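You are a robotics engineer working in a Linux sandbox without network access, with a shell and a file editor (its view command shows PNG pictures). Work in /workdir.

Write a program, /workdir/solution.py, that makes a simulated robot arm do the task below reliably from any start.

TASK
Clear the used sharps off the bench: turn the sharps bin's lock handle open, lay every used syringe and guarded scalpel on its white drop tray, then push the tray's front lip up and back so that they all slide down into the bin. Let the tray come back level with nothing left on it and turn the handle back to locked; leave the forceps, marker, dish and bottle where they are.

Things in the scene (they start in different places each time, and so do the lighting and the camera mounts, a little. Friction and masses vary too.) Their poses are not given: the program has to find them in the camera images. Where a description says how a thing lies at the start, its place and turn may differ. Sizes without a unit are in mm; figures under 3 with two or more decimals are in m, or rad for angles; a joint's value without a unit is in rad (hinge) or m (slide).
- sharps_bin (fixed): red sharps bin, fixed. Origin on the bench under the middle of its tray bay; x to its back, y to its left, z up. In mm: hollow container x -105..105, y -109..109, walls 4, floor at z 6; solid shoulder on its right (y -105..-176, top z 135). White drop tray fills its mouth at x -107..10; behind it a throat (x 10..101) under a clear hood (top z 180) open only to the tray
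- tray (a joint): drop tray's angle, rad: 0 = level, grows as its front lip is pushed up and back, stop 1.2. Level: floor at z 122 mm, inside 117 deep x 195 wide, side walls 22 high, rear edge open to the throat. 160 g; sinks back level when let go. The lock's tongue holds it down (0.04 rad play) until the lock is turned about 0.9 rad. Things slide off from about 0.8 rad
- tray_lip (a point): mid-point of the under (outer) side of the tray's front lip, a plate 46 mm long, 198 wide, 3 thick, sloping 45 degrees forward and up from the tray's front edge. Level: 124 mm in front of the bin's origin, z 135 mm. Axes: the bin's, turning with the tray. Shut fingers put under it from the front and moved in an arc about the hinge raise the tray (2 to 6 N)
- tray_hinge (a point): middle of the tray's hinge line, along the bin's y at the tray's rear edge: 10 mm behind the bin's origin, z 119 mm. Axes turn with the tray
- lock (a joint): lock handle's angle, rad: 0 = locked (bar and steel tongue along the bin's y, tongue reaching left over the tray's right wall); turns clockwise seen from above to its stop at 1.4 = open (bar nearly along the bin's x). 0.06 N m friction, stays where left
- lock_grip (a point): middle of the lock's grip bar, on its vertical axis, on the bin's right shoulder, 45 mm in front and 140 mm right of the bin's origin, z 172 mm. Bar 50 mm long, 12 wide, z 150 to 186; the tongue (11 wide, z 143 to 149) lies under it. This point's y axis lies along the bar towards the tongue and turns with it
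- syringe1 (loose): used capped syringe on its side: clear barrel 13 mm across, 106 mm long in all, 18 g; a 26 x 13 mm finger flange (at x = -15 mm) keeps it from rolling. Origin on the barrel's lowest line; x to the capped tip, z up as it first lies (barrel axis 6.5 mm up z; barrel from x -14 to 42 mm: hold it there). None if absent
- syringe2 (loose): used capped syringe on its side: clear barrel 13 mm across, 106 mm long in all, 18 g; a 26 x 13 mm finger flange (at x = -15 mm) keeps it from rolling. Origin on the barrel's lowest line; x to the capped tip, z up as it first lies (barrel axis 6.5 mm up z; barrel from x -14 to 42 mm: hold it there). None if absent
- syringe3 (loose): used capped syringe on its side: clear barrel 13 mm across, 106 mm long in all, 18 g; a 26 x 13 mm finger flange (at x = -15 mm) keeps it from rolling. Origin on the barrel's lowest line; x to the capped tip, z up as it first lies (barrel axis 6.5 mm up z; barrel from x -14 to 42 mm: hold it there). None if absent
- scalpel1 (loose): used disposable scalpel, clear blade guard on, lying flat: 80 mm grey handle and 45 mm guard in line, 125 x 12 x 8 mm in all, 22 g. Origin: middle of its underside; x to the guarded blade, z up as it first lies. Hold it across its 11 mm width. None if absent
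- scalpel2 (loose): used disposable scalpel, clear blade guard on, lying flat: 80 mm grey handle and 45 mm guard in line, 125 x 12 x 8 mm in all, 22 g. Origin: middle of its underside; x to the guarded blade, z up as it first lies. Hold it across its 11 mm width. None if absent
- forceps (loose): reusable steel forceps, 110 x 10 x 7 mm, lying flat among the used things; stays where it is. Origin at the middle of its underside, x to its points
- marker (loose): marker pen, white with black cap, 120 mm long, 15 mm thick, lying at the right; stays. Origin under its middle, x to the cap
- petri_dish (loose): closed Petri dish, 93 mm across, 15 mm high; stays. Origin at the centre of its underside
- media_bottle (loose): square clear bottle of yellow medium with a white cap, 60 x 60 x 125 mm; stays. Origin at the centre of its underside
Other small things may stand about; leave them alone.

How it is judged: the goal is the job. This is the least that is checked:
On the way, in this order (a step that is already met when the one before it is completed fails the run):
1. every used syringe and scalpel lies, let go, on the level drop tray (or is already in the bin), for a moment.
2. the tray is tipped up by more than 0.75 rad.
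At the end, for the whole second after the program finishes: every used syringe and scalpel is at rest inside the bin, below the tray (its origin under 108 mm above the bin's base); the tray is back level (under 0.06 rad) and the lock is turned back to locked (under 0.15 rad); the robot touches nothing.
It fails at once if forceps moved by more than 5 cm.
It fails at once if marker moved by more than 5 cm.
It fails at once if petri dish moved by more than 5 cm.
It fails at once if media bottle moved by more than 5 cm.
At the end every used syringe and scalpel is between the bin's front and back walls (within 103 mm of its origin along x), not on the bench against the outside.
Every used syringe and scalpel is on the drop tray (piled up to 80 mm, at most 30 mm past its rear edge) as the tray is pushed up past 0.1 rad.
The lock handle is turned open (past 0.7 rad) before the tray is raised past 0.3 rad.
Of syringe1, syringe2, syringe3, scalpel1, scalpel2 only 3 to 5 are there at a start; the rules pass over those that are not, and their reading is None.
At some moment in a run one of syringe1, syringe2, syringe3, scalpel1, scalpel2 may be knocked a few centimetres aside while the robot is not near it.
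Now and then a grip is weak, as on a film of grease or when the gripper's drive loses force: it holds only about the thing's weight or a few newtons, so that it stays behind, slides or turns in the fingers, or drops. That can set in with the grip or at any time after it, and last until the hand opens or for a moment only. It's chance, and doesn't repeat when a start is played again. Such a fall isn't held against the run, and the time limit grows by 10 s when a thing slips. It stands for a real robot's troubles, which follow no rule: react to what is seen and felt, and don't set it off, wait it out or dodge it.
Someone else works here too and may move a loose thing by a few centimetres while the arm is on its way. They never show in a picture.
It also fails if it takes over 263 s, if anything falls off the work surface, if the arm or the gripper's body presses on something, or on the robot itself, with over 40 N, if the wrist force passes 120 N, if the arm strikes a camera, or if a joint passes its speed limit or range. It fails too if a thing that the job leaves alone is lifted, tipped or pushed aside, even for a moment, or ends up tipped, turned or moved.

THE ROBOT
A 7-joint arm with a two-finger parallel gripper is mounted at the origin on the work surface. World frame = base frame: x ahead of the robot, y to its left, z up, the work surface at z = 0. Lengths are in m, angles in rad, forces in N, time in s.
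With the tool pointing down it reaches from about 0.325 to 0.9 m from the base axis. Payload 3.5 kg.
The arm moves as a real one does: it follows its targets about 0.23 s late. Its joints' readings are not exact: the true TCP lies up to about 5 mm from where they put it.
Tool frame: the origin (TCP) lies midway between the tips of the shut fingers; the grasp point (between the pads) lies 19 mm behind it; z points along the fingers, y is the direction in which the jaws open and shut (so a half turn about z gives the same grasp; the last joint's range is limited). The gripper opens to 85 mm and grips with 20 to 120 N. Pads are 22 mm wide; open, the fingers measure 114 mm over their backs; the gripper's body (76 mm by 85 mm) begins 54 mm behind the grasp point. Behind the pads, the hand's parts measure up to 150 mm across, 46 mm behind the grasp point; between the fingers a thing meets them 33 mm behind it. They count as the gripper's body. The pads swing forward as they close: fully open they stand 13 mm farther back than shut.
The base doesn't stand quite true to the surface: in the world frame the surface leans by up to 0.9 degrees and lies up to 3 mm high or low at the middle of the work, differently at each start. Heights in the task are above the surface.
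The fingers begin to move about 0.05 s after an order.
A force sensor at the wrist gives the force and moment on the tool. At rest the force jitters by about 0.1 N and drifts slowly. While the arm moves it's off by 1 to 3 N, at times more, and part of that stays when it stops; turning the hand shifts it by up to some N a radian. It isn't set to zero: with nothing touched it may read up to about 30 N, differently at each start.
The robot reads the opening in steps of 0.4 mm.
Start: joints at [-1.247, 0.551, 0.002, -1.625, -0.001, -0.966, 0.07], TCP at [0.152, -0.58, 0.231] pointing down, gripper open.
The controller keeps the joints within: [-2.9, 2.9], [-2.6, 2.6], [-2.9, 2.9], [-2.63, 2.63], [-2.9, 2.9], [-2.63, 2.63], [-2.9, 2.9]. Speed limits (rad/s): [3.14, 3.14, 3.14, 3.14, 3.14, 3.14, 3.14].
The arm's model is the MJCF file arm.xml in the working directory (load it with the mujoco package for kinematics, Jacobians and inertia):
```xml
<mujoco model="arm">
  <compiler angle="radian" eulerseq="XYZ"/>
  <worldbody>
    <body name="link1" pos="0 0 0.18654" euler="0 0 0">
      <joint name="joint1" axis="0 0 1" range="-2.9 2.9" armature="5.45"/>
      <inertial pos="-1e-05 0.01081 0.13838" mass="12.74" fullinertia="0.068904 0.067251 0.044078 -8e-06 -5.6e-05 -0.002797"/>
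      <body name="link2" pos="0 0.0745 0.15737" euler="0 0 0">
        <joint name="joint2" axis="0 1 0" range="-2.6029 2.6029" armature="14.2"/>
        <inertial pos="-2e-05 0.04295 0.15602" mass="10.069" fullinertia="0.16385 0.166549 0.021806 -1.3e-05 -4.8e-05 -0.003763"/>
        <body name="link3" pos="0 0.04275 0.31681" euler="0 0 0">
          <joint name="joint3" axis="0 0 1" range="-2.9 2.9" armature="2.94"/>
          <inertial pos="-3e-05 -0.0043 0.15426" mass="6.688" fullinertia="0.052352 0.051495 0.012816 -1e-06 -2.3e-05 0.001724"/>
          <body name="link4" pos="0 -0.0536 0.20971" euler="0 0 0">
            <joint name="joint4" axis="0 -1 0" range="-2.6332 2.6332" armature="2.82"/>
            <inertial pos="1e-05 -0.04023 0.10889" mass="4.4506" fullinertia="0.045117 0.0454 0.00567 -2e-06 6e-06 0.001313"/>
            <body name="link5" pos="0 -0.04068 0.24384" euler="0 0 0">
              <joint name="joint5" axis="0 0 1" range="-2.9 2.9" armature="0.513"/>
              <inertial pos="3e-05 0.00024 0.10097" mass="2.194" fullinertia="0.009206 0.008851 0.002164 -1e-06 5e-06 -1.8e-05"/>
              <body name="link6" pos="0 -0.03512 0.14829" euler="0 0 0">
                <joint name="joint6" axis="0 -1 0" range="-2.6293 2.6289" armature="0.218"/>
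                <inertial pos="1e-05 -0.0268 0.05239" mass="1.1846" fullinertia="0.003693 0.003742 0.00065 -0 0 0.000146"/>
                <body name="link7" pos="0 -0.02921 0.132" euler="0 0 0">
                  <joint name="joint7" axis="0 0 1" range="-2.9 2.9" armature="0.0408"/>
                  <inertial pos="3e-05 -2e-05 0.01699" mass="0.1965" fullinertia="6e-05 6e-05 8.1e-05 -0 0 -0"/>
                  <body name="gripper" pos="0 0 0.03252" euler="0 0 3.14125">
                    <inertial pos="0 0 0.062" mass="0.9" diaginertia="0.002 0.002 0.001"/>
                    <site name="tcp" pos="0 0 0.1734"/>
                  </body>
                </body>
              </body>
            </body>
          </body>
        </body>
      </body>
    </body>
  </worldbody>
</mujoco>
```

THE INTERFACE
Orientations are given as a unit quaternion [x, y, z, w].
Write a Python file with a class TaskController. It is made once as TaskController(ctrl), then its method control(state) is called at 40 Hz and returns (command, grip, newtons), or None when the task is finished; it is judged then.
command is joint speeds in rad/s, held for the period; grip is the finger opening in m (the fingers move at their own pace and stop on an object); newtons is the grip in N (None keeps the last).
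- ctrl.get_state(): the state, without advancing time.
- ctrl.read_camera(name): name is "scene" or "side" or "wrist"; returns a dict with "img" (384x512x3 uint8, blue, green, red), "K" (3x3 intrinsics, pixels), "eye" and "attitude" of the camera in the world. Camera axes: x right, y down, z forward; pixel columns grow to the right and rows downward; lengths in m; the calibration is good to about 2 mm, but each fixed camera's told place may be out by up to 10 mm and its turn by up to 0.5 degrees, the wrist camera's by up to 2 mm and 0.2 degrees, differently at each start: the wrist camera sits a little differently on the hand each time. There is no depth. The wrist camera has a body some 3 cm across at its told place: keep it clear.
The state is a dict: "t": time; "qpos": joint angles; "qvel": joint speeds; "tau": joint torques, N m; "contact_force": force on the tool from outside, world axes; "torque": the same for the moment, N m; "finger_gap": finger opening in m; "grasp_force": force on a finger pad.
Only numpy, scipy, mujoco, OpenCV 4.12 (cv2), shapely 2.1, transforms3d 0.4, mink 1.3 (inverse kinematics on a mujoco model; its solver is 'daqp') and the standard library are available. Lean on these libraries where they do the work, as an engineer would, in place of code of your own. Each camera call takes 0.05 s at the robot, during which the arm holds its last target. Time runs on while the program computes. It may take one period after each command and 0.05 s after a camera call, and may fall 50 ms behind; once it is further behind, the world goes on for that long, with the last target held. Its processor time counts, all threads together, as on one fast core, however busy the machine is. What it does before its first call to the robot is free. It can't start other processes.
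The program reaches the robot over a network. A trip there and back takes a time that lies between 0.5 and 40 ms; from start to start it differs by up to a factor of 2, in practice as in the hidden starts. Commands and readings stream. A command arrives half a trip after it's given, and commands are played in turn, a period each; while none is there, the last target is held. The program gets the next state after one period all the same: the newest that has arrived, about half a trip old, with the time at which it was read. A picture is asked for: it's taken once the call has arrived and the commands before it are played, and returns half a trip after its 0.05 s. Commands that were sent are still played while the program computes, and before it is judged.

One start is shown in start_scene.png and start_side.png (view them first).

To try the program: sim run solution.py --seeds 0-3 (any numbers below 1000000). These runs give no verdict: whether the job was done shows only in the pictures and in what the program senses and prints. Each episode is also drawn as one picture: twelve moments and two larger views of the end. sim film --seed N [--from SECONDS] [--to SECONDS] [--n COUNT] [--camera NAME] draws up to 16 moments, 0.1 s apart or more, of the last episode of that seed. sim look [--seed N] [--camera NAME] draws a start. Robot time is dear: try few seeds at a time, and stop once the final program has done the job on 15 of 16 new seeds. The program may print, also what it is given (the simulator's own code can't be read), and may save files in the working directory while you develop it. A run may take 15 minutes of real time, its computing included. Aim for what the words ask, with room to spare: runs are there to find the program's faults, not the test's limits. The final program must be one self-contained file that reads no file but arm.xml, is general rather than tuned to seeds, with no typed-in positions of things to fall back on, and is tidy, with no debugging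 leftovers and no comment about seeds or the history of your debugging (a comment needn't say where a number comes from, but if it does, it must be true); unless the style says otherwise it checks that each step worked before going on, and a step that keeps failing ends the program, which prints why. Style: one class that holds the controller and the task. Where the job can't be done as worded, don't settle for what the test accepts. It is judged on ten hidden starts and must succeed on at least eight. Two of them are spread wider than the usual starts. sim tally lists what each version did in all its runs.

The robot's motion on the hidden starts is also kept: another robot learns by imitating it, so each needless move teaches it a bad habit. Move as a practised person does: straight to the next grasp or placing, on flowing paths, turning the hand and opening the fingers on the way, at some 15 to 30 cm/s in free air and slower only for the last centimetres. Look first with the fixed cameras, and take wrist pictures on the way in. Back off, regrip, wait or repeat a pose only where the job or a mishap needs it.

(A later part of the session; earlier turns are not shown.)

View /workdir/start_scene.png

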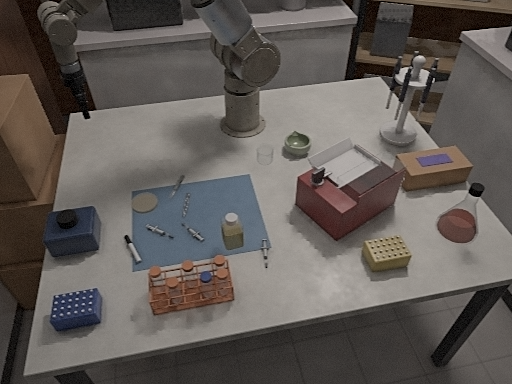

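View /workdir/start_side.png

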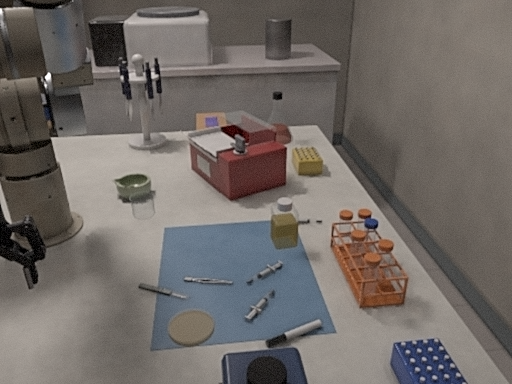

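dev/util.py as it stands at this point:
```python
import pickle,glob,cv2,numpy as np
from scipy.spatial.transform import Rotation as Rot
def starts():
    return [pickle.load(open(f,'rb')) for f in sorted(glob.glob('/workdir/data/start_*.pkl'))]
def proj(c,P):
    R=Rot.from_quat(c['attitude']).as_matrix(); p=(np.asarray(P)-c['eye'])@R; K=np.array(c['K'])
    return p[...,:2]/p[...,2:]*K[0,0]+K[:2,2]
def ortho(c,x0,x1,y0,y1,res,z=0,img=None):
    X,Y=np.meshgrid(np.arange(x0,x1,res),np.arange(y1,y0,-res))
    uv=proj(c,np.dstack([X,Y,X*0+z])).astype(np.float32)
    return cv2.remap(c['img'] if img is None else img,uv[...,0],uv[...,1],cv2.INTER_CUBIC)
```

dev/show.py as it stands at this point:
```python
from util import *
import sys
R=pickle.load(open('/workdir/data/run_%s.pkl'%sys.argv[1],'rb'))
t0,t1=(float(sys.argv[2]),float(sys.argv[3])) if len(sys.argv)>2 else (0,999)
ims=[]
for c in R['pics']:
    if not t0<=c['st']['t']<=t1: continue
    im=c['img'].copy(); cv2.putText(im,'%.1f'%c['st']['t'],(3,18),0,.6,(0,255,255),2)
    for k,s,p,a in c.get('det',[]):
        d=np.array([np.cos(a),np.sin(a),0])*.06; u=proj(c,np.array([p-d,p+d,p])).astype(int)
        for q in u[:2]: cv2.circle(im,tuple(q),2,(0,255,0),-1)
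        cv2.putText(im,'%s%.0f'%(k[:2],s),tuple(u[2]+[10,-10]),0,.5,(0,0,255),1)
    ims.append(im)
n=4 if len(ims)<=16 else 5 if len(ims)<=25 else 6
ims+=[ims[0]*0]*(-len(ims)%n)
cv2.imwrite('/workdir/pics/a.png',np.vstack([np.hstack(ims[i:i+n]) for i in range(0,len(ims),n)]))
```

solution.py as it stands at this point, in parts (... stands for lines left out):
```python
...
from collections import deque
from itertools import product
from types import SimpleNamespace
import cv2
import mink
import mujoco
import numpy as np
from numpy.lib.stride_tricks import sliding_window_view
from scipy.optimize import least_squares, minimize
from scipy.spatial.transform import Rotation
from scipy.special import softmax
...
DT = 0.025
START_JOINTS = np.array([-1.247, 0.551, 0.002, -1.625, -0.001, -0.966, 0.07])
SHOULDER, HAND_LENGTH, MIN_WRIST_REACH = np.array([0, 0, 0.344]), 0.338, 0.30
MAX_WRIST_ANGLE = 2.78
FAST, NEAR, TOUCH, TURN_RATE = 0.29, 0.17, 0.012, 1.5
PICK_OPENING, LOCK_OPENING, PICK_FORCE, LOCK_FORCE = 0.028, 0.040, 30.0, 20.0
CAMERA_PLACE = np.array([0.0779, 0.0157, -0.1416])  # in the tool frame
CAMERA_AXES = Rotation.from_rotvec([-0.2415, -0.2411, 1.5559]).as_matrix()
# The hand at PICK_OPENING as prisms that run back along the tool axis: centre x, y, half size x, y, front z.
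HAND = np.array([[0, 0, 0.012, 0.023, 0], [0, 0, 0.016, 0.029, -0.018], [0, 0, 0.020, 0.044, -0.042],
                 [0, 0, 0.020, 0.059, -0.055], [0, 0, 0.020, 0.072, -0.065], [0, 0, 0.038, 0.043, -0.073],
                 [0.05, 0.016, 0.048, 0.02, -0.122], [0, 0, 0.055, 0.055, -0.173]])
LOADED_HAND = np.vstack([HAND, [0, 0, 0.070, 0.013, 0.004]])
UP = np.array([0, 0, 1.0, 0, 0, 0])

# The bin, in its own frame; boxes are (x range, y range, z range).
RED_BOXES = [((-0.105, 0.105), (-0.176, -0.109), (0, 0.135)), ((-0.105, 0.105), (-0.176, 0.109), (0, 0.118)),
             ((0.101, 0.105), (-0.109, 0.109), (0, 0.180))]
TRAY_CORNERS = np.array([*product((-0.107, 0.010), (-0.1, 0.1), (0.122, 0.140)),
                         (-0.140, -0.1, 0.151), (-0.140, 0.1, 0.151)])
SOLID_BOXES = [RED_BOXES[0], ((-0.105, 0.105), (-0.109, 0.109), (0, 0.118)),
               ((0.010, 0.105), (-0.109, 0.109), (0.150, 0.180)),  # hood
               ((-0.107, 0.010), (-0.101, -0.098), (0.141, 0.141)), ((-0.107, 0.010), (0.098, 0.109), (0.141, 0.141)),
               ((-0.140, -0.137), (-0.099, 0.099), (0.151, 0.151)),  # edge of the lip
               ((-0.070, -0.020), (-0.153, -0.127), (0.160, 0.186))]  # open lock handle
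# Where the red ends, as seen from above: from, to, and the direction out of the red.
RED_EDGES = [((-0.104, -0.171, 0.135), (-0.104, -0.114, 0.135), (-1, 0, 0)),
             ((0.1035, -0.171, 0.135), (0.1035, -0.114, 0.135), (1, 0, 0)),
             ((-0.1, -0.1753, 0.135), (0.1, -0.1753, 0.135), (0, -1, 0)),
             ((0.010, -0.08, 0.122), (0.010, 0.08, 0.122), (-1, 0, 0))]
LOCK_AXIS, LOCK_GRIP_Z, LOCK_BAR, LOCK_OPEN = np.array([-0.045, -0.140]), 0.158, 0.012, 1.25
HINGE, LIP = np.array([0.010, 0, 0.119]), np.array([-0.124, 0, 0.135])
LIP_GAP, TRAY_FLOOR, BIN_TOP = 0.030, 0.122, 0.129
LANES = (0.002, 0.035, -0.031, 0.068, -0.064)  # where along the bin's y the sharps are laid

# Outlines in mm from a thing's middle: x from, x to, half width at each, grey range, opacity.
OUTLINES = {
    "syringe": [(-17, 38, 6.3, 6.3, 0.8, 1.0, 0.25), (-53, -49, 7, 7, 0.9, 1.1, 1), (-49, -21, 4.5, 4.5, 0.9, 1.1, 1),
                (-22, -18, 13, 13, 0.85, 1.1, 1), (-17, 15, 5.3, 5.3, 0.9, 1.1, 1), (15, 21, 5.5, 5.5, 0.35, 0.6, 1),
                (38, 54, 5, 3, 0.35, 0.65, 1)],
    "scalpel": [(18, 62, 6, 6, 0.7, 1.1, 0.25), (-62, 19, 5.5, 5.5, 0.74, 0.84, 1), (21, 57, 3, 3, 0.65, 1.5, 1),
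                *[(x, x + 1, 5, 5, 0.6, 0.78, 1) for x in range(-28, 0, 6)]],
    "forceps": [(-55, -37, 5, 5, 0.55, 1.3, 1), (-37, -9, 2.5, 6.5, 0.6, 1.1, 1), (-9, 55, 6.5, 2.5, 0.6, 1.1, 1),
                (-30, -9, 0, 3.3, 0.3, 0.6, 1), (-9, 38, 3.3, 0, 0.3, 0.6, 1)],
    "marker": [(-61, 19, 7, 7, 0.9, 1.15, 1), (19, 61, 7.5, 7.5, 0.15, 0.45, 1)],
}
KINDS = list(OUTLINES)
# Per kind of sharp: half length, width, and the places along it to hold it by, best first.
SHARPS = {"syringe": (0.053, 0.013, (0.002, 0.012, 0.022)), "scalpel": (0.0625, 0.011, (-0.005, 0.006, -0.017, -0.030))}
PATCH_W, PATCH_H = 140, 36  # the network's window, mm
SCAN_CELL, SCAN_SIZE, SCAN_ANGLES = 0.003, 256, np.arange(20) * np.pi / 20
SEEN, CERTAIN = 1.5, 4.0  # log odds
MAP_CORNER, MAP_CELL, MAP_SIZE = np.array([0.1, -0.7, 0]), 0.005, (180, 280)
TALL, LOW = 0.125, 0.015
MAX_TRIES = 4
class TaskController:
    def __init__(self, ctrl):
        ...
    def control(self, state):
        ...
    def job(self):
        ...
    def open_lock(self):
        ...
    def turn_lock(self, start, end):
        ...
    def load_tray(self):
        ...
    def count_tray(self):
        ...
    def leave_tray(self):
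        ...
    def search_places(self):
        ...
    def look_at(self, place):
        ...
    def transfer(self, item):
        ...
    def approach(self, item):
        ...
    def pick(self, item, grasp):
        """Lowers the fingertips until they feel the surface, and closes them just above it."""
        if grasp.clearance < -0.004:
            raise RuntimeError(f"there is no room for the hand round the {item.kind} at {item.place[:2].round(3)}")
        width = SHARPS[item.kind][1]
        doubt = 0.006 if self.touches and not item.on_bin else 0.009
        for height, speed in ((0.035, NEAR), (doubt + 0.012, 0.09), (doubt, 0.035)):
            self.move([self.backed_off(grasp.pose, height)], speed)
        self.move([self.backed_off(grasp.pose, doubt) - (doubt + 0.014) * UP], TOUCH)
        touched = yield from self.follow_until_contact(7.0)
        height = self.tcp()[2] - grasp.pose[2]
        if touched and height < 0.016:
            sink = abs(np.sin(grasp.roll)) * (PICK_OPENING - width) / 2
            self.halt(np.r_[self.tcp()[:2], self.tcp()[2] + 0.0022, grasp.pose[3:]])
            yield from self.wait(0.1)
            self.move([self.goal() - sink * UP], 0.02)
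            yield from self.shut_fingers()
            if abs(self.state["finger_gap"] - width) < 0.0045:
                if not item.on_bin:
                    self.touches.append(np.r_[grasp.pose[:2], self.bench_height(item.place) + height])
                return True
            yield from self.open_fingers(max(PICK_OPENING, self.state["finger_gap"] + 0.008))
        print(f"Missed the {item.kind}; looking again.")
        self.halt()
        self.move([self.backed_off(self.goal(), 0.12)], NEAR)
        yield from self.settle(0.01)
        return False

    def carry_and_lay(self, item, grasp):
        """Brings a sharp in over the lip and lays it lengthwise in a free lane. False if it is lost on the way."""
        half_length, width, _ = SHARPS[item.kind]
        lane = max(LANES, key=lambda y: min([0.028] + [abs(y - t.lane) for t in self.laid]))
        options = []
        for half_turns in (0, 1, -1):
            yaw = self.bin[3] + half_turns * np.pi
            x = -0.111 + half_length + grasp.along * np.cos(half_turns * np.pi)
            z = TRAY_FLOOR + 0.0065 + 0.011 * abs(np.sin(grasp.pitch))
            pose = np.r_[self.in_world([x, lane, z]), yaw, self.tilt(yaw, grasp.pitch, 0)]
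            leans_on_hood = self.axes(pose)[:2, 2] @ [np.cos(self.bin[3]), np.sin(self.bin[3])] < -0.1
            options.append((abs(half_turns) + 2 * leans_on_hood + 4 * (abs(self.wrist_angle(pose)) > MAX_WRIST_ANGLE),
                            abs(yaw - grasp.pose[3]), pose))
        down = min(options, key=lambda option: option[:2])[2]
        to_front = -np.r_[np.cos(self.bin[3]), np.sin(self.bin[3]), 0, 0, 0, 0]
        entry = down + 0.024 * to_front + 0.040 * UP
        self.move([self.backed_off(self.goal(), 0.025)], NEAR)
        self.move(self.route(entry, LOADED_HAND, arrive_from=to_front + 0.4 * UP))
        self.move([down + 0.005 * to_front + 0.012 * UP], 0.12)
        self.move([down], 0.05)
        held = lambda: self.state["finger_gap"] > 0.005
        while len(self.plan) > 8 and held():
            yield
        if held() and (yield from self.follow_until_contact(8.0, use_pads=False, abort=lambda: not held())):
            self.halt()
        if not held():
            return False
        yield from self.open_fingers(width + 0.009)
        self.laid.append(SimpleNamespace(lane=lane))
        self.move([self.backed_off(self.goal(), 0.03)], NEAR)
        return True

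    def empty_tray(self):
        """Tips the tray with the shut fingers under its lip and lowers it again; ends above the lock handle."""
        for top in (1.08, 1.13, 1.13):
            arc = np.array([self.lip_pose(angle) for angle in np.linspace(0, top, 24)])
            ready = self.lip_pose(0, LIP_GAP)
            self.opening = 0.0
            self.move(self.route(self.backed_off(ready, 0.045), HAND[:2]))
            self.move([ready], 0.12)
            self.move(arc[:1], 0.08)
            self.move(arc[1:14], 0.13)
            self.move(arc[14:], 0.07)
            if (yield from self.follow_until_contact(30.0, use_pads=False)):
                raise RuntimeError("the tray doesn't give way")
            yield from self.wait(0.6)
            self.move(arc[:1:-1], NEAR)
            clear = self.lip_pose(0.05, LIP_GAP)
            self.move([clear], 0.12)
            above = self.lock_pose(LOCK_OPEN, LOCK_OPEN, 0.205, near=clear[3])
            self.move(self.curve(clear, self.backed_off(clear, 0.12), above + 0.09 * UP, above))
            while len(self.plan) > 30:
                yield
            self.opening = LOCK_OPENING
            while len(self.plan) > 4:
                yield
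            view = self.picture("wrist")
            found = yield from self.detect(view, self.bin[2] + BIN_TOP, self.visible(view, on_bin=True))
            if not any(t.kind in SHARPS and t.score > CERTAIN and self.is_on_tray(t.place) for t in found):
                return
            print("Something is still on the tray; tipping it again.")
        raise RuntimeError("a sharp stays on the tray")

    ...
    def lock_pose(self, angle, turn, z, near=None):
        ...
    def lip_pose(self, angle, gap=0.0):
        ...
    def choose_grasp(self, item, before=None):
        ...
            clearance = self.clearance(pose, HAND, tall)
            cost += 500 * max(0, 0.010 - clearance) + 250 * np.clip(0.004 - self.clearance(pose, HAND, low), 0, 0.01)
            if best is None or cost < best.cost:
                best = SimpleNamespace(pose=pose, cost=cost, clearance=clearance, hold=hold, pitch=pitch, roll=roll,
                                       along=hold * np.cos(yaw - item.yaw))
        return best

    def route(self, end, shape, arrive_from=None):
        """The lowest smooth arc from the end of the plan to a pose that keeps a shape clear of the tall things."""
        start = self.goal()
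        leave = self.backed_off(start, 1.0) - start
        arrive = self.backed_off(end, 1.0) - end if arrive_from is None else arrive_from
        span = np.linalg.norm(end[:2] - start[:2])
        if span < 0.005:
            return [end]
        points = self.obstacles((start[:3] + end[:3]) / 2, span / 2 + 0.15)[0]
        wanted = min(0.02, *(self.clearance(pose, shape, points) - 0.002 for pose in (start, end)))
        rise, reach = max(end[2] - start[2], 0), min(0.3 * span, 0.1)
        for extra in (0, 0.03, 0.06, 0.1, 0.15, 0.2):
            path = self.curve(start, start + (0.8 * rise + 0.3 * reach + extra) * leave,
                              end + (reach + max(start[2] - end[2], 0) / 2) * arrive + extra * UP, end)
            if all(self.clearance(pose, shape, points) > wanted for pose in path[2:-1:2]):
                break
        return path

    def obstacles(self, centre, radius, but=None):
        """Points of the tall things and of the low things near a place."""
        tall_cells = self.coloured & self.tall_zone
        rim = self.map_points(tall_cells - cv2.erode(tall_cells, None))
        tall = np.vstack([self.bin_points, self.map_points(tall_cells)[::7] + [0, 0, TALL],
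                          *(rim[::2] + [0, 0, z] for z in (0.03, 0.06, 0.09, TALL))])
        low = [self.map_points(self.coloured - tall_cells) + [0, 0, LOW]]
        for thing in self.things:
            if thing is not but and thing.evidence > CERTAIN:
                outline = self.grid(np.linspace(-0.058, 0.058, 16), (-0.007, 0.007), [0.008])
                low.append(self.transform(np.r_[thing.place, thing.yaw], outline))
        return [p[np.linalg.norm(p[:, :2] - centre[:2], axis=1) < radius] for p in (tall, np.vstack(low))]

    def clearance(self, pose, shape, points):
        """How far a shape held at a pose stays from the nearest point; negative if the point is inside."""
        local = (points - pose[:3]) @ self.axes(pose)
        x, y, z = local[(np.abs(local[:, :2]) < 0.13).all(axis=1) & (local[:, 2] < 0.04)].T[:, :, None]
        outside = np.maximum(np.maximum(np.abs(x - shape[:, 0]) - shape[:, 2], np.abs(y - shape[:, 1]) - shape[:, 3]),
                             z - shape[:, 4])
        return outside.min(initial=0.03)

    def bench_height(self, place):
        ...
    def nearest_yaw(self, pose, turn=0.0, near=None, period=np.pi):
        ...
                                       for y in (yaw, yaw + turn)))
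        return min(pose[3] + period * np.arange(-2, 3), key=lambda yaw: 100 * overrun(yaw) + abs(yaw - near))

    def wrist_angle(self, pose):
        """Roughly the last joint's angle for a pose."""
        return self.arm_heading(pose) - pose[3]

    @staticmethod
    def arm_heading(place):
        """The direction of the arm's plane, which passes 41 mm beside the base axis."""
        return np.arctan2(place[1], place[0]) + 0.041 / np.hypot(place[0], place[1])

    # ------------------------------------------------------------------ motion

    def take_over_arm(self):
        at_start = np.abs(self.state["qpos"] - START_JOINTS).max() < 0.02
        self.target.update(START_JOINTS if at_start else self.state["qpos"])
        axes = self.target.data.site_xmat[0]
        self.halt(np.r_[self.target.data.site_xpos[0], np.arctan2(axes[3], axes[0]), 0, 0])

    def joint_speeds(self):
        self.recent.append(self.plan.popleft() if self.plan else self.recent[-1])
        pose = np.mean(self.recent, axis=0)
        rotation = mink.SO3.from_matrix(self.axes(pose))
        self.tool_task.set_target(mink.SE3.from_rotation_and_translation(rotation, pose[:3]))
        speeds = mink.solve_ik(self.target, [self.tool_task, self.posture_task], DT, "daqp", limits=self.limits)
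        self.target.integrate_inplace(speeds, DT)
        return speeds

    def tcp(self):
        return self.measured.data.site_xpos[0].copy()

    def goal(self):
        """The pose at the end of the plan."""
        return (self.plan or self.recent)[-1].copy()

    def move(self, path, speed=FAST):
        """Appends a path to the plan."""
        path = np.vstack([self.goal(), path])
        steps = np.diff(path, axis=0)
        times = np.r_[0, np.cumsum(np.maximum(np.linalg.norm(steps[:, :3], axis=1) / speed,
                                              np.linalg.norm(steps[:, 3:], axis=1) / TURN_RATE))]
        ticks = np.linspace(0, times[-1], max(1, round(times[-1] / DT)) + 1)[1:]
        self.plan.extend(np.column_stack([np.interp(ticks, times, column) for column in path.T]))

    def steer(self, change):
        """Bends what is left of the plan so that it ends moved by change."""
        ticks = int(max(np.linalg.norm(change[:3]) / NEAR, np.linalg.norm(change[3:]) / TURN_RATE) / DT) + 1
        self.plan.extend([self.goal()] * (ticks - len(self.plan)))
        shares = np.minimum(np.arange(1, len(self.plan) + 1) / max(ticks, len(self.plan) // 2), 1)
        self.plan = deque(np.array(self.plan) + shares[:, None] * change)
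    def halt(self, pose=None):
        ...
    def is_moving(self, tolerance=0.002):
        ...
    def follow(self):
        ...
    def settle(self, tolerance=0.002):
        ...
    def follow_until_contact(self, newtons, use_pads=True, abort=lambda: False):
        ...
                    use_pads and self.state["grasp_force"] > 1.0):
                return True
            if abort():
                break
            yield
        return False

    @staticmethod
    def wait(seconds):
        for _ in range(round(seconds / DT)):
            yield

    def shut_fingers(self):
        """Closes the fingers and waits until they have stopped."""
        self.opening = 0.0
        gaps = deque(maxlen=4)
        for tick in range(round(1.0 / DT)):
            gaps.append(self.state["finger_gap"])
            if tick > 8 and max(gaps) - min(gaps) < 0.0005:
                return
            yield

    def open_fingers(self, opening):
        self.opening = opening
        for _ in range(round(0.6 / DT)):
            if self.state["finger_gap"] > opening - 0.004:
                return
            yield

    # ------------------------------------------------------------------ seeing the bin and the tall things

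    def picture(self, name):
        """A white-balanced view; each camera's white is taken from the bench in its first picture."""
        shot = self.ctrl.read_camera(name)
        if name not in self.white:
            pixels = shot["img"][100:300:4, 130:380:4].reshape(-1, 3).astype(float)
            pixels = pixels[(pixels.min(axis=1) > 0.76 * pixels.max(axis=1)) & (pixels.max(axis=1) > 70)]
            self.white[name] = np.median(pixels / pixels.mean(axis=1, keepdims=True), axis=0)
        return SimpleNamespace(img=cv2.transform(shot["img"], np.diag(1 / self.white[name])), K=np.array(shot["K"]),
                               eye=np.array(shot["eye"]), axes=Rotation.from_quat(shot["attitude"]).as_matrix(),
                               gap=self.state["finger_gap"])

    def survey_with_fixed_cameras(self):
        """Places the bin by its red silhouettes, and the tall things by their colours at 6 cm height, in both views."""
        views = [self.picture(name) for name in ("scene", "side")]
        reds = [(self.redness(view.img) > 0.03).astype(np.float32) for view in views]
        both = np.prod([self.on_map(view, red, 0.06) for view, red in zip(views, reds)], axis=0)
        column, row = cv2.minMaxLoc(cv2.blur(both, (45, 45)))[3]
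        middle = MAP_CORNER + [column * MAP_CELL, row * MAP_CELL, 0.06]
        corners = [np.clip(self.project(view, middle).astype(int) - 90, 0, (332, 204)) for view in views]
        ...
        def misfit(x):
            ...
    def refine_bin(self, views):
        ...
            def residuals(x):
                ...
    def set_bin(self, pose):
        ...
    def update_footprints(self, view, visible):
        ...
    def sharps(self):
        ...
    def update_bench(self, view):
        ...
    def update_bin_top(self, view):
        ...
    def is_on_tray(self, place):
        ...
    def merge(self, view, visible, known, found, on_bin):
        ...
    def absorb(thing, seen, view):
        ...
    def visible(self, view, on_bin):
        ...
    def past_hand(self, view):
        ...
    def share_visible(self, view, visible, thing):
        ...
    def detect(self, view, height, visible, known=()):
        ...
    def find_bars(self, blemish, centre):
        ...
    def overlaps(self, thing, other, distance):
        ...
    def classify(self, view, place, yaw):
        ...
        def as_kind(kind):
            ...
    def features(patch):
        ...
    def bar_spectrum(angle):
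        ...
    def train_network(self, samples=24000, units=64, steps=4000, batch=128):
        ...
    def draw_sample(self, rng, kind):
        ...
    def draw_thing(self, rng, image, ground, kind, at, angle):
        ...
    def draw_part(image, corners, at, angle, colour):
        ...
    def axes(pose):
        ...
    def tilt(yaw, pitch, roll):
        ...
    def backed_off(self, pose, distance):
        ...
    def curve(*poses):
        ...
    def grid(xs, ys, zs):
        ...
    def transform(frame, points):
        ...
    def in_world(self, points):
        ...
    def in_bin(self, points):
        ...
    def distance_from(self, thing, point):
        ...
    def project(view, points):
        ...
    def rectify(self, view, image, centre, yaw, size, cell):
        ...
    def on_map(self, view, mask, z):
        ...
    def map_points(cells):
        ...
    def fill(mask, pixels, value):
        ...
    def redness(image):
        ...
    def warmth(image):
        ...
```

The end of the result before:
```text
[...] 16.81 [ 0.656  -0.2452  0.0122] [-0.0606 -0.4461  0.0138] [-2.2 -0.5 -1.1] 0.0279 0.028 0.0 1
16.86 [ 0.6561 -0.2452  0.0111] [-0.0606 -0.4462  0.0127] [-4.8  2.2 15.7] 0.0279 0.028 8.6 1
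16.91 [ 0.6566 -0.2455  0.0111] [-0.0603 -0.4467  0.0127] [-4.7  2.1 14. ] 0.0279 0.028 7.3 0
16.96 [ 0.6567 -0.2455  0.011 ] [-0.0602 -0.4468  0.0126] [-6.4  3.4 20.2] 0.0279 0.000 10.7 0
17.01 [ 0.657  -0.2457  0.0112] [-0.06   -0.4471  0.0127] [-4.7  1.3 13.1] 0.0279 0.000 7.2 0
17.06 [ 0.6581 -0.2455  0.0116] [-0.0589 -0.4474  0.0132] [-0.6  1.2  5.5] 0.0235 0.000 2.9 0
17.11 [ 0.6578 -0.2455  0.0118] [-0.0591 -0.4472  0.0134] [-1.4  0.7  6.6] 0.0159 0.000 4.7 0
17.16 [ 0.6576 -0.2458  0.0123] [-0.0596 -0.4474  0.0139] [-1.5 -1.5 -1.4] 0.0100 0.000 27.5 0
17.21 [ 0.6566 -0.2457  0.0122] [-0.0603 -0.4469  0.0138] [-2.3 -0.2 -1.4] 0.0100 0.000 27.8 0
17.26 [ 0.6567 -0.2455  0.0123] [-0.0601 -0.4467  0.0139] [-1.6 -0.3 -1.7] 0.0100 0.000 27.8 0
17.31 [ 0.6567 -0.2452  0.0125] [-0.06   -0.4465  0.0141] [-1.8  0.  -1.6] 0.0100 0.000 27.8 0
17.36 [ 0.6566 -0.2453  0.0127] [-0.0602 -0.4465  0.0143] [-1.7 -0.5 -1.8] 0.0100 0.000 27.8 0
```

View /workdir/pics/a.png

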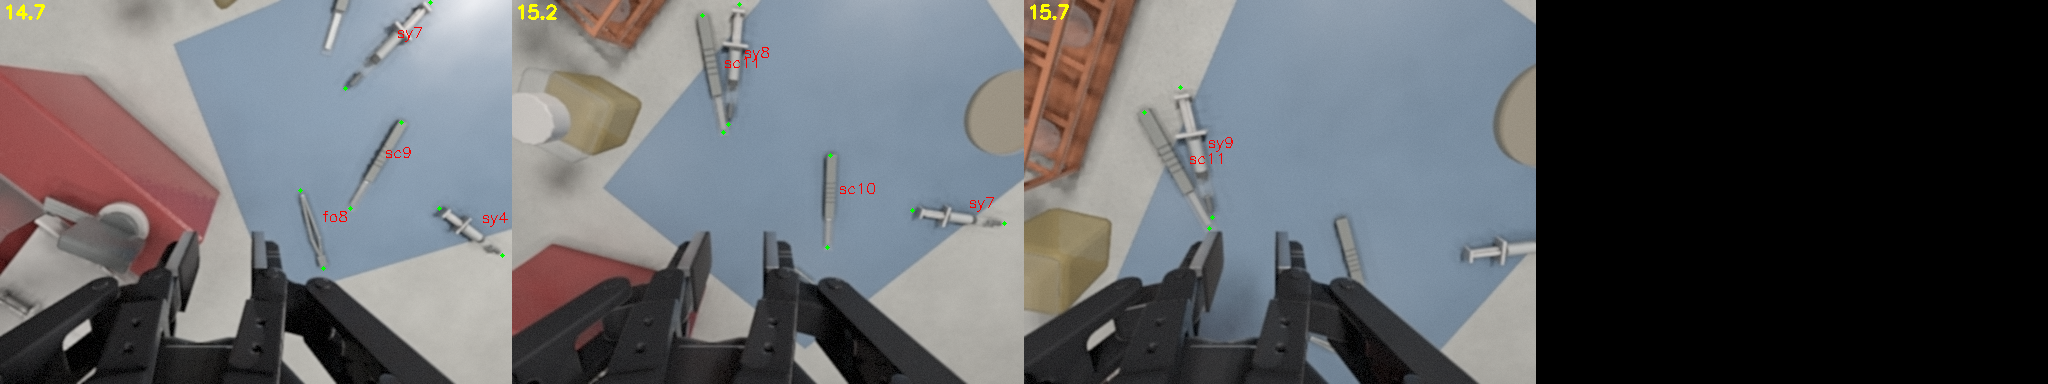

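```bash
cd /workdir/dev; cat > lip.py <<'E'
from util import *
import glob,sys
sys.path.insert(0,'/workdir')
import mujoco
m=mujoco.MjModel.from_xml_path('/workdir/arm.xml'); d=mujoco.MjData(m)
np.set_printoptions(precision=4,suppress=True,linewidth=200)
fs=['/workdir/data/run_%s.pkl'%k for k in sys.argv[1:]] or sorted(glob.glob('/workdir/data/run_*.pkl'))
for f in fs:
    R=pickle.load(open(f,'rb')); b=R['bin']; c,s=np.cos(b[3]),np.sin(b[3]); M=np.array([[c,-s,0],[s,c,0],[0,0,1]])
    L=R['log']; P=np.array([(l['tcp']-b[:3])@M for l in L])
    idx=[i for i,l in enumerate(L) if l['finger_gap']<0.001 and P[i,0]<-0.125 and P[i,2]<0.16 and abs(P[i,1])<0.01 and l['grasp_force']>0.3]
    if not idx: print(f,'none'); continue
    i=idx[0]; d.qpos[:]=L[i]['qpos']; mujoco.mj_kinematics(m,d); A=M.T@d.site_xmat[0].reshape(3,3)
    f0=np.median([l['contact_force'] for l in L[i-12:i-2]],axis=0)
    F=np.array([np.linalg.norm(l['contact_force']-f0) for l in L[i:i+70]])
    e=(np.array([-0.1403,P[i,1],0.1513])-P[i])@A
    print(f[-10:-4],P[i],'z',A[:,2],'edge in tool',e*1000,'F',F[::6].round(0),'max %.0f'%F.max(),'binz %.4f'%b[2])
E
python lip.py
```

```text
1.4548 [-0.1425 -0.0012  0.1338] z [ 0.4113 -0.0475 -0.9103] edge in tool [  9.2108   0.7978 -14.9908] F [ 4. 12. 18. 23.  9.  9.  1.  2. 11.  2.  4.  2.] max 23 binz 0.0006
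1.4568 [-0.1405 -0.0002  0.134 ] z [ 0.4367  0.0065 -0.8996] edge in tool [  7.7103  -0.1282 -15.45  ] F [ 4. 11. 18. 20. 11. 11.  2.  6. 10.  6.  7.  3.] max 20 binz -0.0060
1.4642 [-0.1456 -0.0004  0.1309] z [ 0.3466 -0.0196 -0.9378] edge in tool [ 12.       0.3819 -17.3015] F [ 5. 15. 17. 21.  9.  8.  2.  1.  2.  1.  1.  1.] max 21 binz -0.0016
1.4668 [-0.1476 -0.0006  0.1326] z [ 0.4289 -0.0768 -0.9001] edge in tool [ 14.5683   1.2787 -13.6894] F [ 9. 18. 28. 33.] max 33 binz 0.0001
1.4692 [-0.1401 -0.0001  0.1335] z [ 0.4229 -0.0123 -0.9061] edge in tool [  7.3561   0.2172 -16.2192] F [ 6. 11. 13. 10. 11. 13.  3.  2. 12.  8.  7.  4.] max 17 binz 0.0005
1.4717 [-0.1431 -0.0003  0.1322] z [ 0.4328 -0.0248 -0.9011] edge in tool [ 10.7397   0.4479 -15.9899] F [ 6. 14. 22. 19.  9.  9.  2.  2.  4.  1.  3.  1.] max 25 binz -0.0030
1.4775 [-0.1393  0.0002  0.1338] z [ 0.4332  0.0311 -0.9007] edge in tool [  6.688   -0.5528 -16.1913] F [ 3. 10. 16. 10. 14. 18.  4.  8.  6. 12. 12. 12.] max 19 binz -0.0028
1.4793 [-0.1435 -0.0004  0.1321] z [ 0.3927 -0.182  -0.9015] edge in tool [ 10.4369   3.3559 -16.0426] F [ 7. 16. 18. 21. 10. 11.  3.  4.  4.  3.  3.  4.] max 23 binz -0.0039
1.4828 [-0.14   -0.0001  0.1334] z [ 0.388   0.0544 -0.9201] edge in tool [  6.6895  -0.9759 -16.59  ] F [ 4. 10. 10. 12. 14. 14.  2.  0.  9.  6.  8.  3.] max 16 binz -0.0011
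1.4829 [-0.1399 -0.0003  0.1335] z [ 0.4305 -0.0464 -0.9014] edge in tool [  7.2957   0.8262 -16.2516] F [ 4. 10. 13. 10. 11.  7.  2.  5.  6.  4.  3.  2.] max 15 binz -0.0013
1.4842 [-0.1412  0.0003  0.1333] z [ 0.3826  0.1018 -0.9183] edge in tool [  7.6623  -1.8063 -16.1656] F [ 3. 16. 19.  5.  7.  2.  4.  4.  2.  1.  2.  2.] max 19 binz -0.0015
1.4846 [-0.1389 -0.0003  0.1344] z [ 0.4156 -0.107  -0.9032] edge in tool [  5.7234   1.843  -15.9041] F [ 3.  8. 11.  8. 10.  5.  3.  4.  5.  3.  2.  2.] max 11 binz -0.0081
1.4862 [-0.14   -0.0007  0.1336] z [ 0.4189 -0.0745 -0.905 ] edge in tool [  7.1551   1.3191 -16.1825] F [ 1.  9. 12. 13. 16. 10.  1.  8.  4.  3.  5.  2.] max 17 binz -0.0040
1.4940 [-0.1399  0.0004  0.1336] z [ 0.3389  0.0715 -0.9381] edge in tool [  5.6171  -1.2652 -16.761 ] F [ 1. 12.  9.  5.  8. 11.  2.  3.  6.  6.  9.  3.] max 12 binz -0.0029
1.5004 [-0.1402 -0.0001  0.1333] z [ 0.4184  0.0788 -0.9048] edge in tool [  7.4272  -1.4227 -16.2991] F [ 6. 12. 15. 17. 16. 19.  3.  3.  6.  6.  9.  3.] max 19 binz -0.0031
1.5099 [-0.1412 -0.0006  0.133 ] z [ 0.3983 -0.1728 -0.9008] edge in tool [  8.1343   3.1219 -16.105 ] F [ 3. 12. 15. 13.  9.  7.  2.  3.  5.  1.  3.  2.] max 17 binz -0.0037
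```

```bash
cd /workdir/dev; cat bf.py mc.py ed.py; python -c "
import pickle;print(pickle.load(open('/workdir/data/run_1.4668.pkl','rb'))['bin'])"; python show.py 1.4668 2 7.2
```

View /workdir/pics/a.png

```text
from replay import *
for f in sorted(glob.glob('data/run_*')):
    R=pickle.load(open(f,'rb')); E=R['pics']; c=setup(E); b0=c.bin; V=[view(c,p) for p in E[2:9]]
    c.refine_bin(V[-3:-1]); b1=c.bin; c.refine_bin(V[-3:]); b2=c.bin
    W=[view(c,p) for p in E[9:] if abs(c.in_bin(p['eye'])[1])<.125 and -.13<c.in_bin(p['eye'])[0]<.07]
    c.refine_bin([W[-1]]+V[-2:]); b3=c.bin
    # tray rear edge direction and place in the last view
    im=c.rectify(W[-1],c.redness(W[-1].img),np.r_[c.transform(b2,[.01,0,.122])],b2[3],(40,161),.001)
    g=np.diff(cv2.GaussianBlur(im,(0,0),1),axis=1).argmax(1)-19; q=np.polyfit(np.arange(161)-80,g,1)
    print(f[-10:-4],'coarse %.3f'%b0[3],b1,b2,'with last',(b3-b2).round(3),'edge',q.round(3))
from replay import *
import copy,collections
from scipy.spatial import cKDTree
rng=np.random.default_rng(0); N=0; C=collections.Counter(); ex=[]
for f in sorted(glob.glob('data/sv_*')):
    E=pickle.load(open(f,'rb'))['pics']; c=setup(E); V=[view(c,p) for p in E[4:-2]]
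    for v in V: drain(c.update_bench(v))
    c.refine_bin(V[-2:]); c.halt(np.r_[c.in_world([-.05,0,.16]),c.bin[3],0,0])
    for it in c.sharps():
        p0=it.place.copy(); tall,low=c.obstacles(p0,.3,but=it); tall=tall[tall[:,2]<.04]; T=cKDTree(np.vstack([tall,low])[:,:2])
        ax=np.linspace(-.055,.055,23)[:,None]*[np.cos(it.yaw),np.sin(it.yaw)]
        for k in range(25):
            a=rng.uniform(0,7); d=rng.uniform(.035,.075); u=np.array([np.cos(a),np.sin(a),0]); hit=False
            for s in np.arange(0,d,.002):
                if T.query(ax+(p0+s*u)[:2])[0].min()<.008: hit=True; break
            it.place=p0+s*u; g=c.choose_grasp(it); N+=1
            lowc=c.clearance(g.pose,S.HAND,c.obstacles(it.place,.17,but=it)[1])
            C['hit']+=hit; C['blocked']+=g.clearance<-.004; C['tight']+=-.004<=g.clearance<.005; C['roll']+=abs(g.roll)>.2; C['pitch']+=g.pitch!=0; C['low<0']+=lowc<0
            if g.clearance<0: ex.append((it.kind,c.in_bin(it.place)[:2].round(3),it.place[:2].round(2),round(g.clearance,3),g.pitch,g.roll))
        it.place=p0
print(N,{k:round(v/N,3) for k,v in C.items()})
for e in ex[::3]: print(e)
s=open('/workdir/solution.py').read()
def rep(a,b):
    global s
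    assert s.count(a)==1,(s.count(a),a)
    s=s.replace(a,b)
def save(): open('/workdir/solution.py','w').write(s)
[6.43107946e-01 1.29134834e-01 1.48117301e-04 4.00079539e-01]
```

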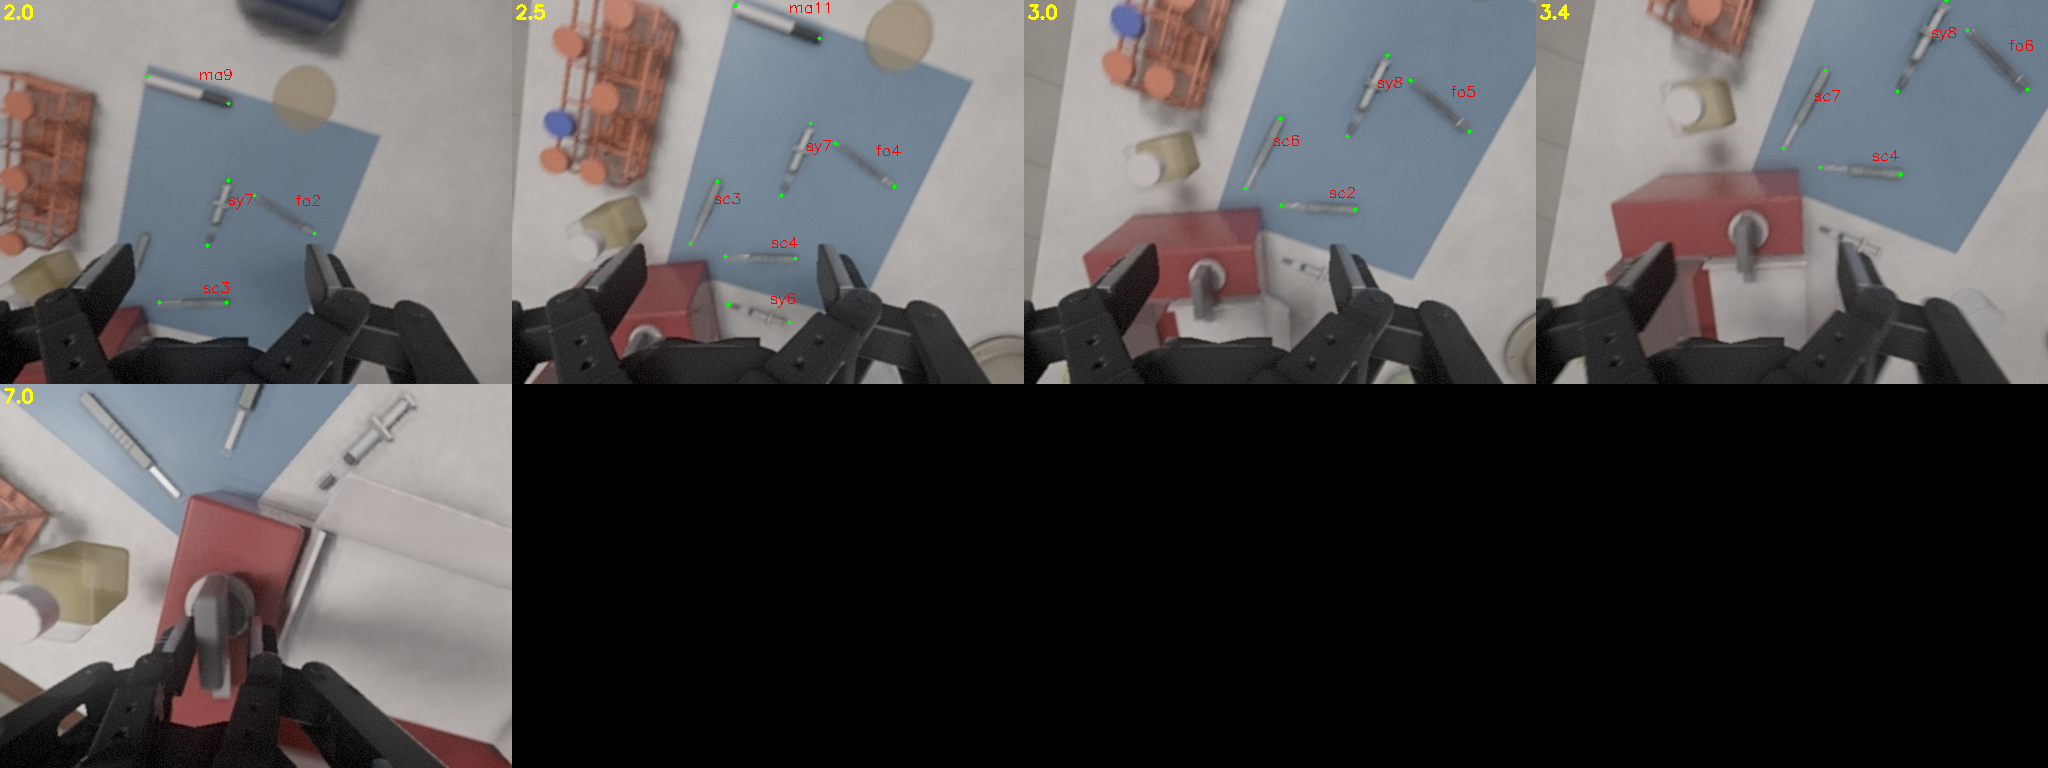

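```bash
cd /workdir/dev; cp ../solution.py v5.py; cat > e1.py <<'E'
from ed import *
rep('''# The hand at PICK_OPENING as prisms that run back along the tool axis: centre x, y, half size x, y, front z.
HAND = np.array([[0, 0, 0.012, 0.023, 0], [0, 0, 0.016, 0.029, -0.018], [0, 0, 0.020, 0.044, -0.042],
                 [0, 0, 0.020, 0.059, -0.055], [0, 0, 0.020, 0.072, -0.065], [0, 0, 0.038, 0.043, -0.073],
                 [0.05, 0.016, 0.048, 0.02, -0.122], [0, 0, 0.055, 0.055, -0.173]])
LOADED_HAND = np.vstack([HAND, [0, 0, 0.070, 0.013, 0.004]])
''','''# The hand at PICK_OPENING as boxes in the tool frame: centre x, y, half size x, y, front z, back z.
HAND = np.array([[0, 0, 0.012, 0.023, 0, -1], [0, 0, 0.016, 0.029, -0.018, -1], [0, 0, 0.020, 0.044, -0.042, -1],
                 [0, 0, 0.020, 0.059, -0.055, -1], [0, 0, 0.020, 0.072, -0.065, -1], [0, 0, 0.038, 0.043, -0.073, -1],
                 [0.05, 0.016, 0.048, 0.02, -0.122, -1], [0, 0, 0.055, 0.055, -0.173, -1]])
''')
rep('''HINGE, LIP = np.array([0.010, 0, 0.119]), np.array([-0.124, 0, 0.135])
LIP_GAP, TRAY_FLOOR, BIN_TOP = 0.030, 0.122, 0.129''','''HINGE = np.array([0.010, 0, 0.119])
LIP = np.array([-0.130, 0, 0.135])  # a little ahead of the lip's middle, since the fingers' faces meet its edge first
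LIP_GAP, TRAY_FLOOR, BIN_TOP = 0.026, 0.122, 0.129''')
rep('(0.002, 0.012, 0.022)','(0.006, 0.014, 0.022)')
rep('''        for height, speed in ((0.035, NEAR), (doubt + 0.012, 0.09), (doubt, 0.035)):
            self.move([self.backed_off(grasp.pose, height)], speed)
        self.move([self.backed_off(grasp.pose, doubt) - (doubt + 0.014) * UP], TOUCH)
''','''        for height, speed in ((0.026, NEAR), (0.012, 0.09), (0, 0.035)):
            self.move([self.backed_off(grasp.pose + doubt * UP, height)], speed)
        self.move([grasp.pose - 0.014 * UP], TOUCH)
''')
rep('''                if not item.on_bin:
                    self.touches''','''                if height < doubt and not item.on_bin:
                    self.touches''')
rep('''        self.move(self.route(entry, LOADED_HAND, arrive_from=to_front + 0.4 * UP))''',
'''        self.move(self.route(entry, self.loaded_hand(grasp, half_length), arrive_from=to_front + 0.4 * UP))''')
rep('''        for top in (1.08, 1.13, 1.13):''','''        for top in (1.10, 1.15, 1.15):''')
rep('follow_until_contact(30.0, use_pads=False)','follow_until_contact(38.0, use_pads=False)')
a=s.index('    def route('); b=s.index('    def obstacles(')
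rep(s[a:b],'''    @staticmethod
    def loaded_hand(grasp, half_length):
        """The hand's boxes and a row of boxes round the sharp in it."""
        along = np.linspace(0.01 - half_length, half_length - 0.01, 5) - grasp.along
        x, z = along * np.cos(grasp.pitch), -along * np.sin(grasp.pitch) - 0.004
        return np.vstack([HAND, [(a, 0, 0.013, 0.013, b + 0.009, b - 0.009) for a, b in zip(x, z)]])

    def route(self, end, shape, arrive_from=None):
        """The tightest smooth arc from the end of the plan to a pose that keeps a shape clear of the tall things."""
        start = self.goal()
        leave = self.backed_off(start, 1.0) - start
        arrive = self.backed_off(end, 1.0) - end if arrive_from is None else arrive_from
        span = np.linalg.norm(end[:2] - start[:2])
        if span < 0.005:
            return [end]
        points = self.obstacles((start[:3] + end[:3]) / 2, span / 2 + 0.15)[0]
        room_at_ends = [(pose[:3], self.clearance(pose, shape, points) - 0.003) for pose in (start, end)]
        rise, reach = max(end[2] - start[2], 0), min(0.3 * span, 0.1)
        lower = start if start[2] < end[2] else end
        from_bin = np.r_[lower[:2] - self.bin[:2], 0, 0, 0, 0] / np.linalg.norm(lower[:2] - self.bin[:2])
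        best, best_spare = None, -np.inf
        for higher, wider in ROUTE_DETOURS:
            detour = higher * UP + wider * from_bin
            path = self.curve(start, start + (0.8 * rise + 0.3 * reach) * leave + detour,
                              end + (reach + max(start[2] - end[2], 0) / 2) * arrive + detour, end)
            spare = 0.0
            for pose in path[1:-1]:
                wanted = min(0.02, *(room + 0.1 * np.linalg.norm(pose[:3] - place) for place, room in room_at_ends))
                spare = min(spare, self.clearance(pose, shape, points) - wanted)
                if spare < best_spare + 0.002:
                    break
            else:
                best, best_spare = path, spare
            if best_spare > -0.002:
                break
        return best

''')
rep('''        x, y, z = local[(np.abs(local[:, :2]) < 0.13).all(axis=1) & (local[:, 2] < 0.04)].T[:, :, None]
        outside = np.maximum(np.maximum(np.abs(x - shape[:, 0]) - shape[:, 2], np.abs(y - shape[:, 1]) - shape[:, 3]),
                             z - shape[:, 4])
''','''        x, y, z = local[(np.abs(local[:, :2]) < 0.13).all(axis=1) & (local[:, 2] < shape[:, 4].max() + 0.03)].T[:, :, None]
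        outside = np.maximum(np.maximum(np.abs(x - shape[:, 0]) - shape[:, 2], np.abs(y - shape[:, 1]) - shape[:, 3]),
                             np.maximum(z - shape[:, 4], shape[:, 5] - z))
''')
rep('''UP = np.array([0, 0, 1.0, 0, 0, 0])
''','''UP = np.array([0, 0, 1.0, 0, 0, 0])
# How much higher and how much farther from the bin a path may bulge, least first.
ROUTE_DETOURS = sorted(product((0, 0.03, 0.06, 0.1, 0.15, 0.2), (0, 0.03, 0.06, 0.1)), key=lambda d: d[0] + 1.1 * d[1])
''')
save()
E
python e1.py; cat replay.py
cat > rr.py <<'E'
from replay import *
import time,collections
rng=np.random.default_rng(0); out=[]
for f in sorted(glob.glob('data/sv_*')):
    E=pickle.load(open(f,'rb'))['pics']; c=setup(E); V=[view(c,p) for p in E[4:-2]]
    for v in V: drain(c.update_bench(v))
    c.refine_bin(V[-2:]); home=np.r_[c.in_world([-.05,0,.16]),c.bin[3],0,0]
    items=[(it,it.place.copy(),it.yaw,'real') for it in c.sharps()]
    it=items[0][0]
    for k in range(8):
        p=c.in_world([rng.uniform(-.23,-.15),rng.uniform(-.2,.1),0.005]) if k%2 else c.in_world([rng.uniform(-.15,.1),rng.uniform(-.27,-.22),0.005])
        items.append((it,p,rng.uniform(-3,3),'near'))
    for it,p,y,tag in items:
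        keep=it.place,it.yaw; it.place,it.yaw=p,y
        ends=c.in_bin(p+np.outer([-.06,.06],[np.cos(y),np.sin(y),0]))
        c.plan.clear(); c.halt(home); g=c.choose_grasp(it)
        if g.clearance<-.004 or ((ends[:,0]>-.108)&(ends[:,1]>-.18)).any(): it.place,it.yaw=keep; continue
        res=[]
        orig=c.route
        def spy(end,shape,arrive_from=None):
            t=time.process_time(); P=orig(end,shape,arrive_from); t=time.process_time()-t
            pts=c.obstacles(p,.6)[0]; Q=np.array(P); Q=np.vstack([Q,(Q[1:]+Q[:-1])/2])
            res.append((t*1000,min(c.clearance(q,shape,pts) for q in Q)*1000,np.linalg.norm(np.diff(np.array(P)[:,:3],axis=0),axis=1).sum()/np.linalg.norm(P[-1][:3]-P[0][:3]),Q[:,2].max())); return P
        spy(c.backed_off(g.pose,.13),S.HAND); c.route=spy
        c.halt(g.pose); c.state=dict(finger_gap=.01); next(c.carry_and_lay(it,g)); del c.route
        out.append((tag,c.in_bin(p)[:2].round(3),round(g.clearance*1000),g.pitch,g.roll,np.round(res,2).ravel())); it.place,it.yaw=keep
        A=c.axes(g.pose); d=A.T@[np.cos(g.pose[3]),np.sin(g.pose[3]),0]
        assert abs(d[2]+np.sin(g.pitch))<.05,(d,g.pitch)
np.set_printoptions(precision=2,suppress=True,linewidth=200)
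for tag in ('real','near'):
    X=np.array([o[5] for o in out if o[0]==tag]); print(tag,len(X)); print(np.percentile(X,[0,10,50,90,100],axis=0))
for o in out:
    if min(o[5][1],o[5][5])<6 or max(o[5][[0,4]])>30: print(o)
E
OPENBLAS_NUM_THREADS=1 python rr.py
```

```text
import os; os.environ['OPENBLAS_NUM_THREADS']='1'
import sys,time,pickle,glob,cv2,numpy as np; sys.path.insert(0,'/workdir'); os.chdir('/workdir')
import solution as S
np.set_printoptions(precision=4,suppress=True,linewidth=200)
class Ctl:
    def read_camera(s,n): return s.q.pop(0)
class T(S.TaskController):
    def train_network(s): return pickle.load(open('/workdir/data/net2.pkl','rb'))
def drain(g):
    ts=[]
    try:
        while 1: t=time.process_time(); next(g); ts.append(time.process_time()-t)
    except StopIteration as e: ts.append(time.process_time()-t); return e.value,np.round(np.array(ts)*1000)
def setup(E):
    k=Ctl(); k.q=list(E[:2]); c=T(k); c.state=E[0]['st']; c.take_over_arm(); c.survey_with_fixed_cameras(); return c
def view(c,p): c.state=p['st']; c.ctrl.q=[p]; return c.picture('wrist')
if __name__=='__main__':
  ims=[]
  for f in sorted(glob.glob('data/sv_*')):
    E=pickle.load(open(f,'rb'))['pics']; c=setup(E); c0=c.coloured.copy()
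    V=[view(c,p) for p in E[4:-2]]
    for v in V: _,ts=drain(c.update_bench(v))
    t=time.process_time(); ok=c.refine_bin(V[-2:]); t=time.process_time()-t
    print(f[-10:],ok,c.bin,'%.3f'%t,ts,' '.join('%s%.0f'%(t.kind[:2],t.evidence) for t in c.things))
    for it in c.sharps():
        t=time.process_time(); g=c.choose_grasp(it); t=time.process_time()-t
        if g.pitch or g.roll or g.clearance<.012: print('    ',it.kind,it.place,'clr %.3f'%g.clearance,g.hold,g.pitch,g.roll,'%.2f'%g.pose[3],'%.3f'%t)
    im=c.on_map(V[-3],V[-3].img,.0).copy(); im[c.tall_zone>0,0]//=2
    cv2.drawContours(im,cv2.findContours(c.coloured,0,1)[0],-1,(0,255,0))
    ims.append(cv2.resize(im[20:200,30:170],None,fx=2.2,fy=2.2))
  cv2.imwrite('pics/a.png',np.vstack([np.hstack((ims*2)[i*6:i*6+6]) for i in range(3)]))
real 69
[[ 2.26 17.93  1.04  0.17  2.22  9.3   1.06  0.17]
 [ 2.45 18.45  1.06  0.19  2.45 12.26  1.08  0.18]
 [ 2.85 23.26  1.1   0.2   2.79 12.5   1.14  0.18]
 [ 4.48 30.    1.18  0.22  8.69 12.5   1.36  0.22]
 [ 6.82 30.    1.29  0.24 16.7  26.94  1.62  0.25]]
near 114
[[ 2.25 16.6   1.12  0.17  4.18 -5.91  1.29  0.18]
 [ 2.43 18.16  1.12  0.17  8.23  4.58  1.42  0.19]
 [ 3.96 21.59  1.22  0.2  12.02 10.8   1.55  0.21]
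 [ 6.03 30.    1.33  0.23 18.92 12.5   1.79  0.25]
 [ 6.53 30.    1.36  0.24 25.17 16.72  2.46  0.31]]
('near', array([-0.23,  0.04]), 12, 0, 0, array([ 2.42, 20.53,  1.13,  0.18,  5.98, -0.32,  1.43,  0.21]))
('near', array([ 0.02, -0.25]), -3, 0.2, 0, array([ 4.51, 21.07,  1.21,  0.2 , 13.68, -4.33,  1.49,  0.24]))
('near', array([-0.  , -0.25]), 7, -0.2, 0, array([ 6.33, 24.9 ,  1.33,  0.22, 20.41,  0.38,  1.88,  0.31]))
('near', array([-0.13, -0.23]), 13, 0, 0, array([ 5.64, 23.56,  1.36,  0.23, 11.23,  1.19,  1.39,  0.19]))
('near', array([-0.1 , -0.22]), 11, 0, 0, array([ 5.82, 23.12,  1.36,  0.23,  7.79, -3.79,  1.29,  0.18]))
('near', array([-0.04, -0.22]), -1, -0.3, 0.3, array([ 6.  , 30.  ,  1.35,  0.23, 12.64, -5.91,  1.56,  0.24]))
('near', array([-0.05, -0.23]), 0, -0.55, 0, array([ 6.31, 28.62,  1.34,  0.22, 16.23,  3.33,  1.62,  0.24]))
('near', array([ 0.08, -0.22]), -1, 0.55, 0, array([ 6.09, 23.25,  1.32,  0.23, 16.37,  4.97,  1.53,  0.24]))
('near', array([-0.23,  0.05]), -4, 0, 0, array([ 2.35, 16.92,  1.13,  0.18,  5.52, -3.94,  1.43,  0.21]))
('near', array([ 0.05, -0.24]), 10, 0, 0, array([ 4.29, 18.13,  1.22,  0.21, 21.99,  2.54,  1.61,  0.24]))
('near', array([-0.2 ,  0.04]), 7, -0.4, 0, array([ 2.55, 19.94,  1.15,  0.17, 10.8 ,  5.32,  2.36,  0.31]))
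('near', array([-0.16, -0.07]), 8, 0, -0.45, array([ 4.02, 30.  ,  1.3 ,  0.19,  9.71,  5.78,  1.64,  0.2 ]))
('near', array([-0.15,  0.08]), 7, 0.55, 0, array([ 3.87, 22.71,  1.33,  0.19, 12.15,  5.72,  1.78,  0.19]))
('near', array([ 0.07, -0.26]), 9, 0, 0, array([ 4.28, 23.2 ,  1.21,  0.21, 12.99,  5.02,  1.48,  0.24]))
('near', array([-0.05, -0.22]), 0, 0.55, 0, array([ 6.53, 28.06,  1.35,  0.22, 25.17,  4.42,  1.97,  0.31]))
('near', array([-0.15, -0.05]), 4, 0.55, 0, array([ 3.99, 21.42,  1.32,  0.19, 10.04,  2.32,  1.7 ,  0.2 ]))
('near', array([ 0.07, -0.24]), 15, 0, 0.45, array([ 4.47, 16.6 ,  1.22,  0.21, 17.04,  5.37,  1.54,  0.24]))
('near', array([-0.02, -0.23]), 11, 0.2, 0, array([ 4.26, 18.24,  1.23,  0.21, 17.52,  3.11,  1.63,  0.24]))
('near', array([-0.02, -0.25]), 4, 0, 0.15, array([ 3.95, 19.81,  1.22,  0.21, 14.55,  5.99,  1.57,  0.24]))
```

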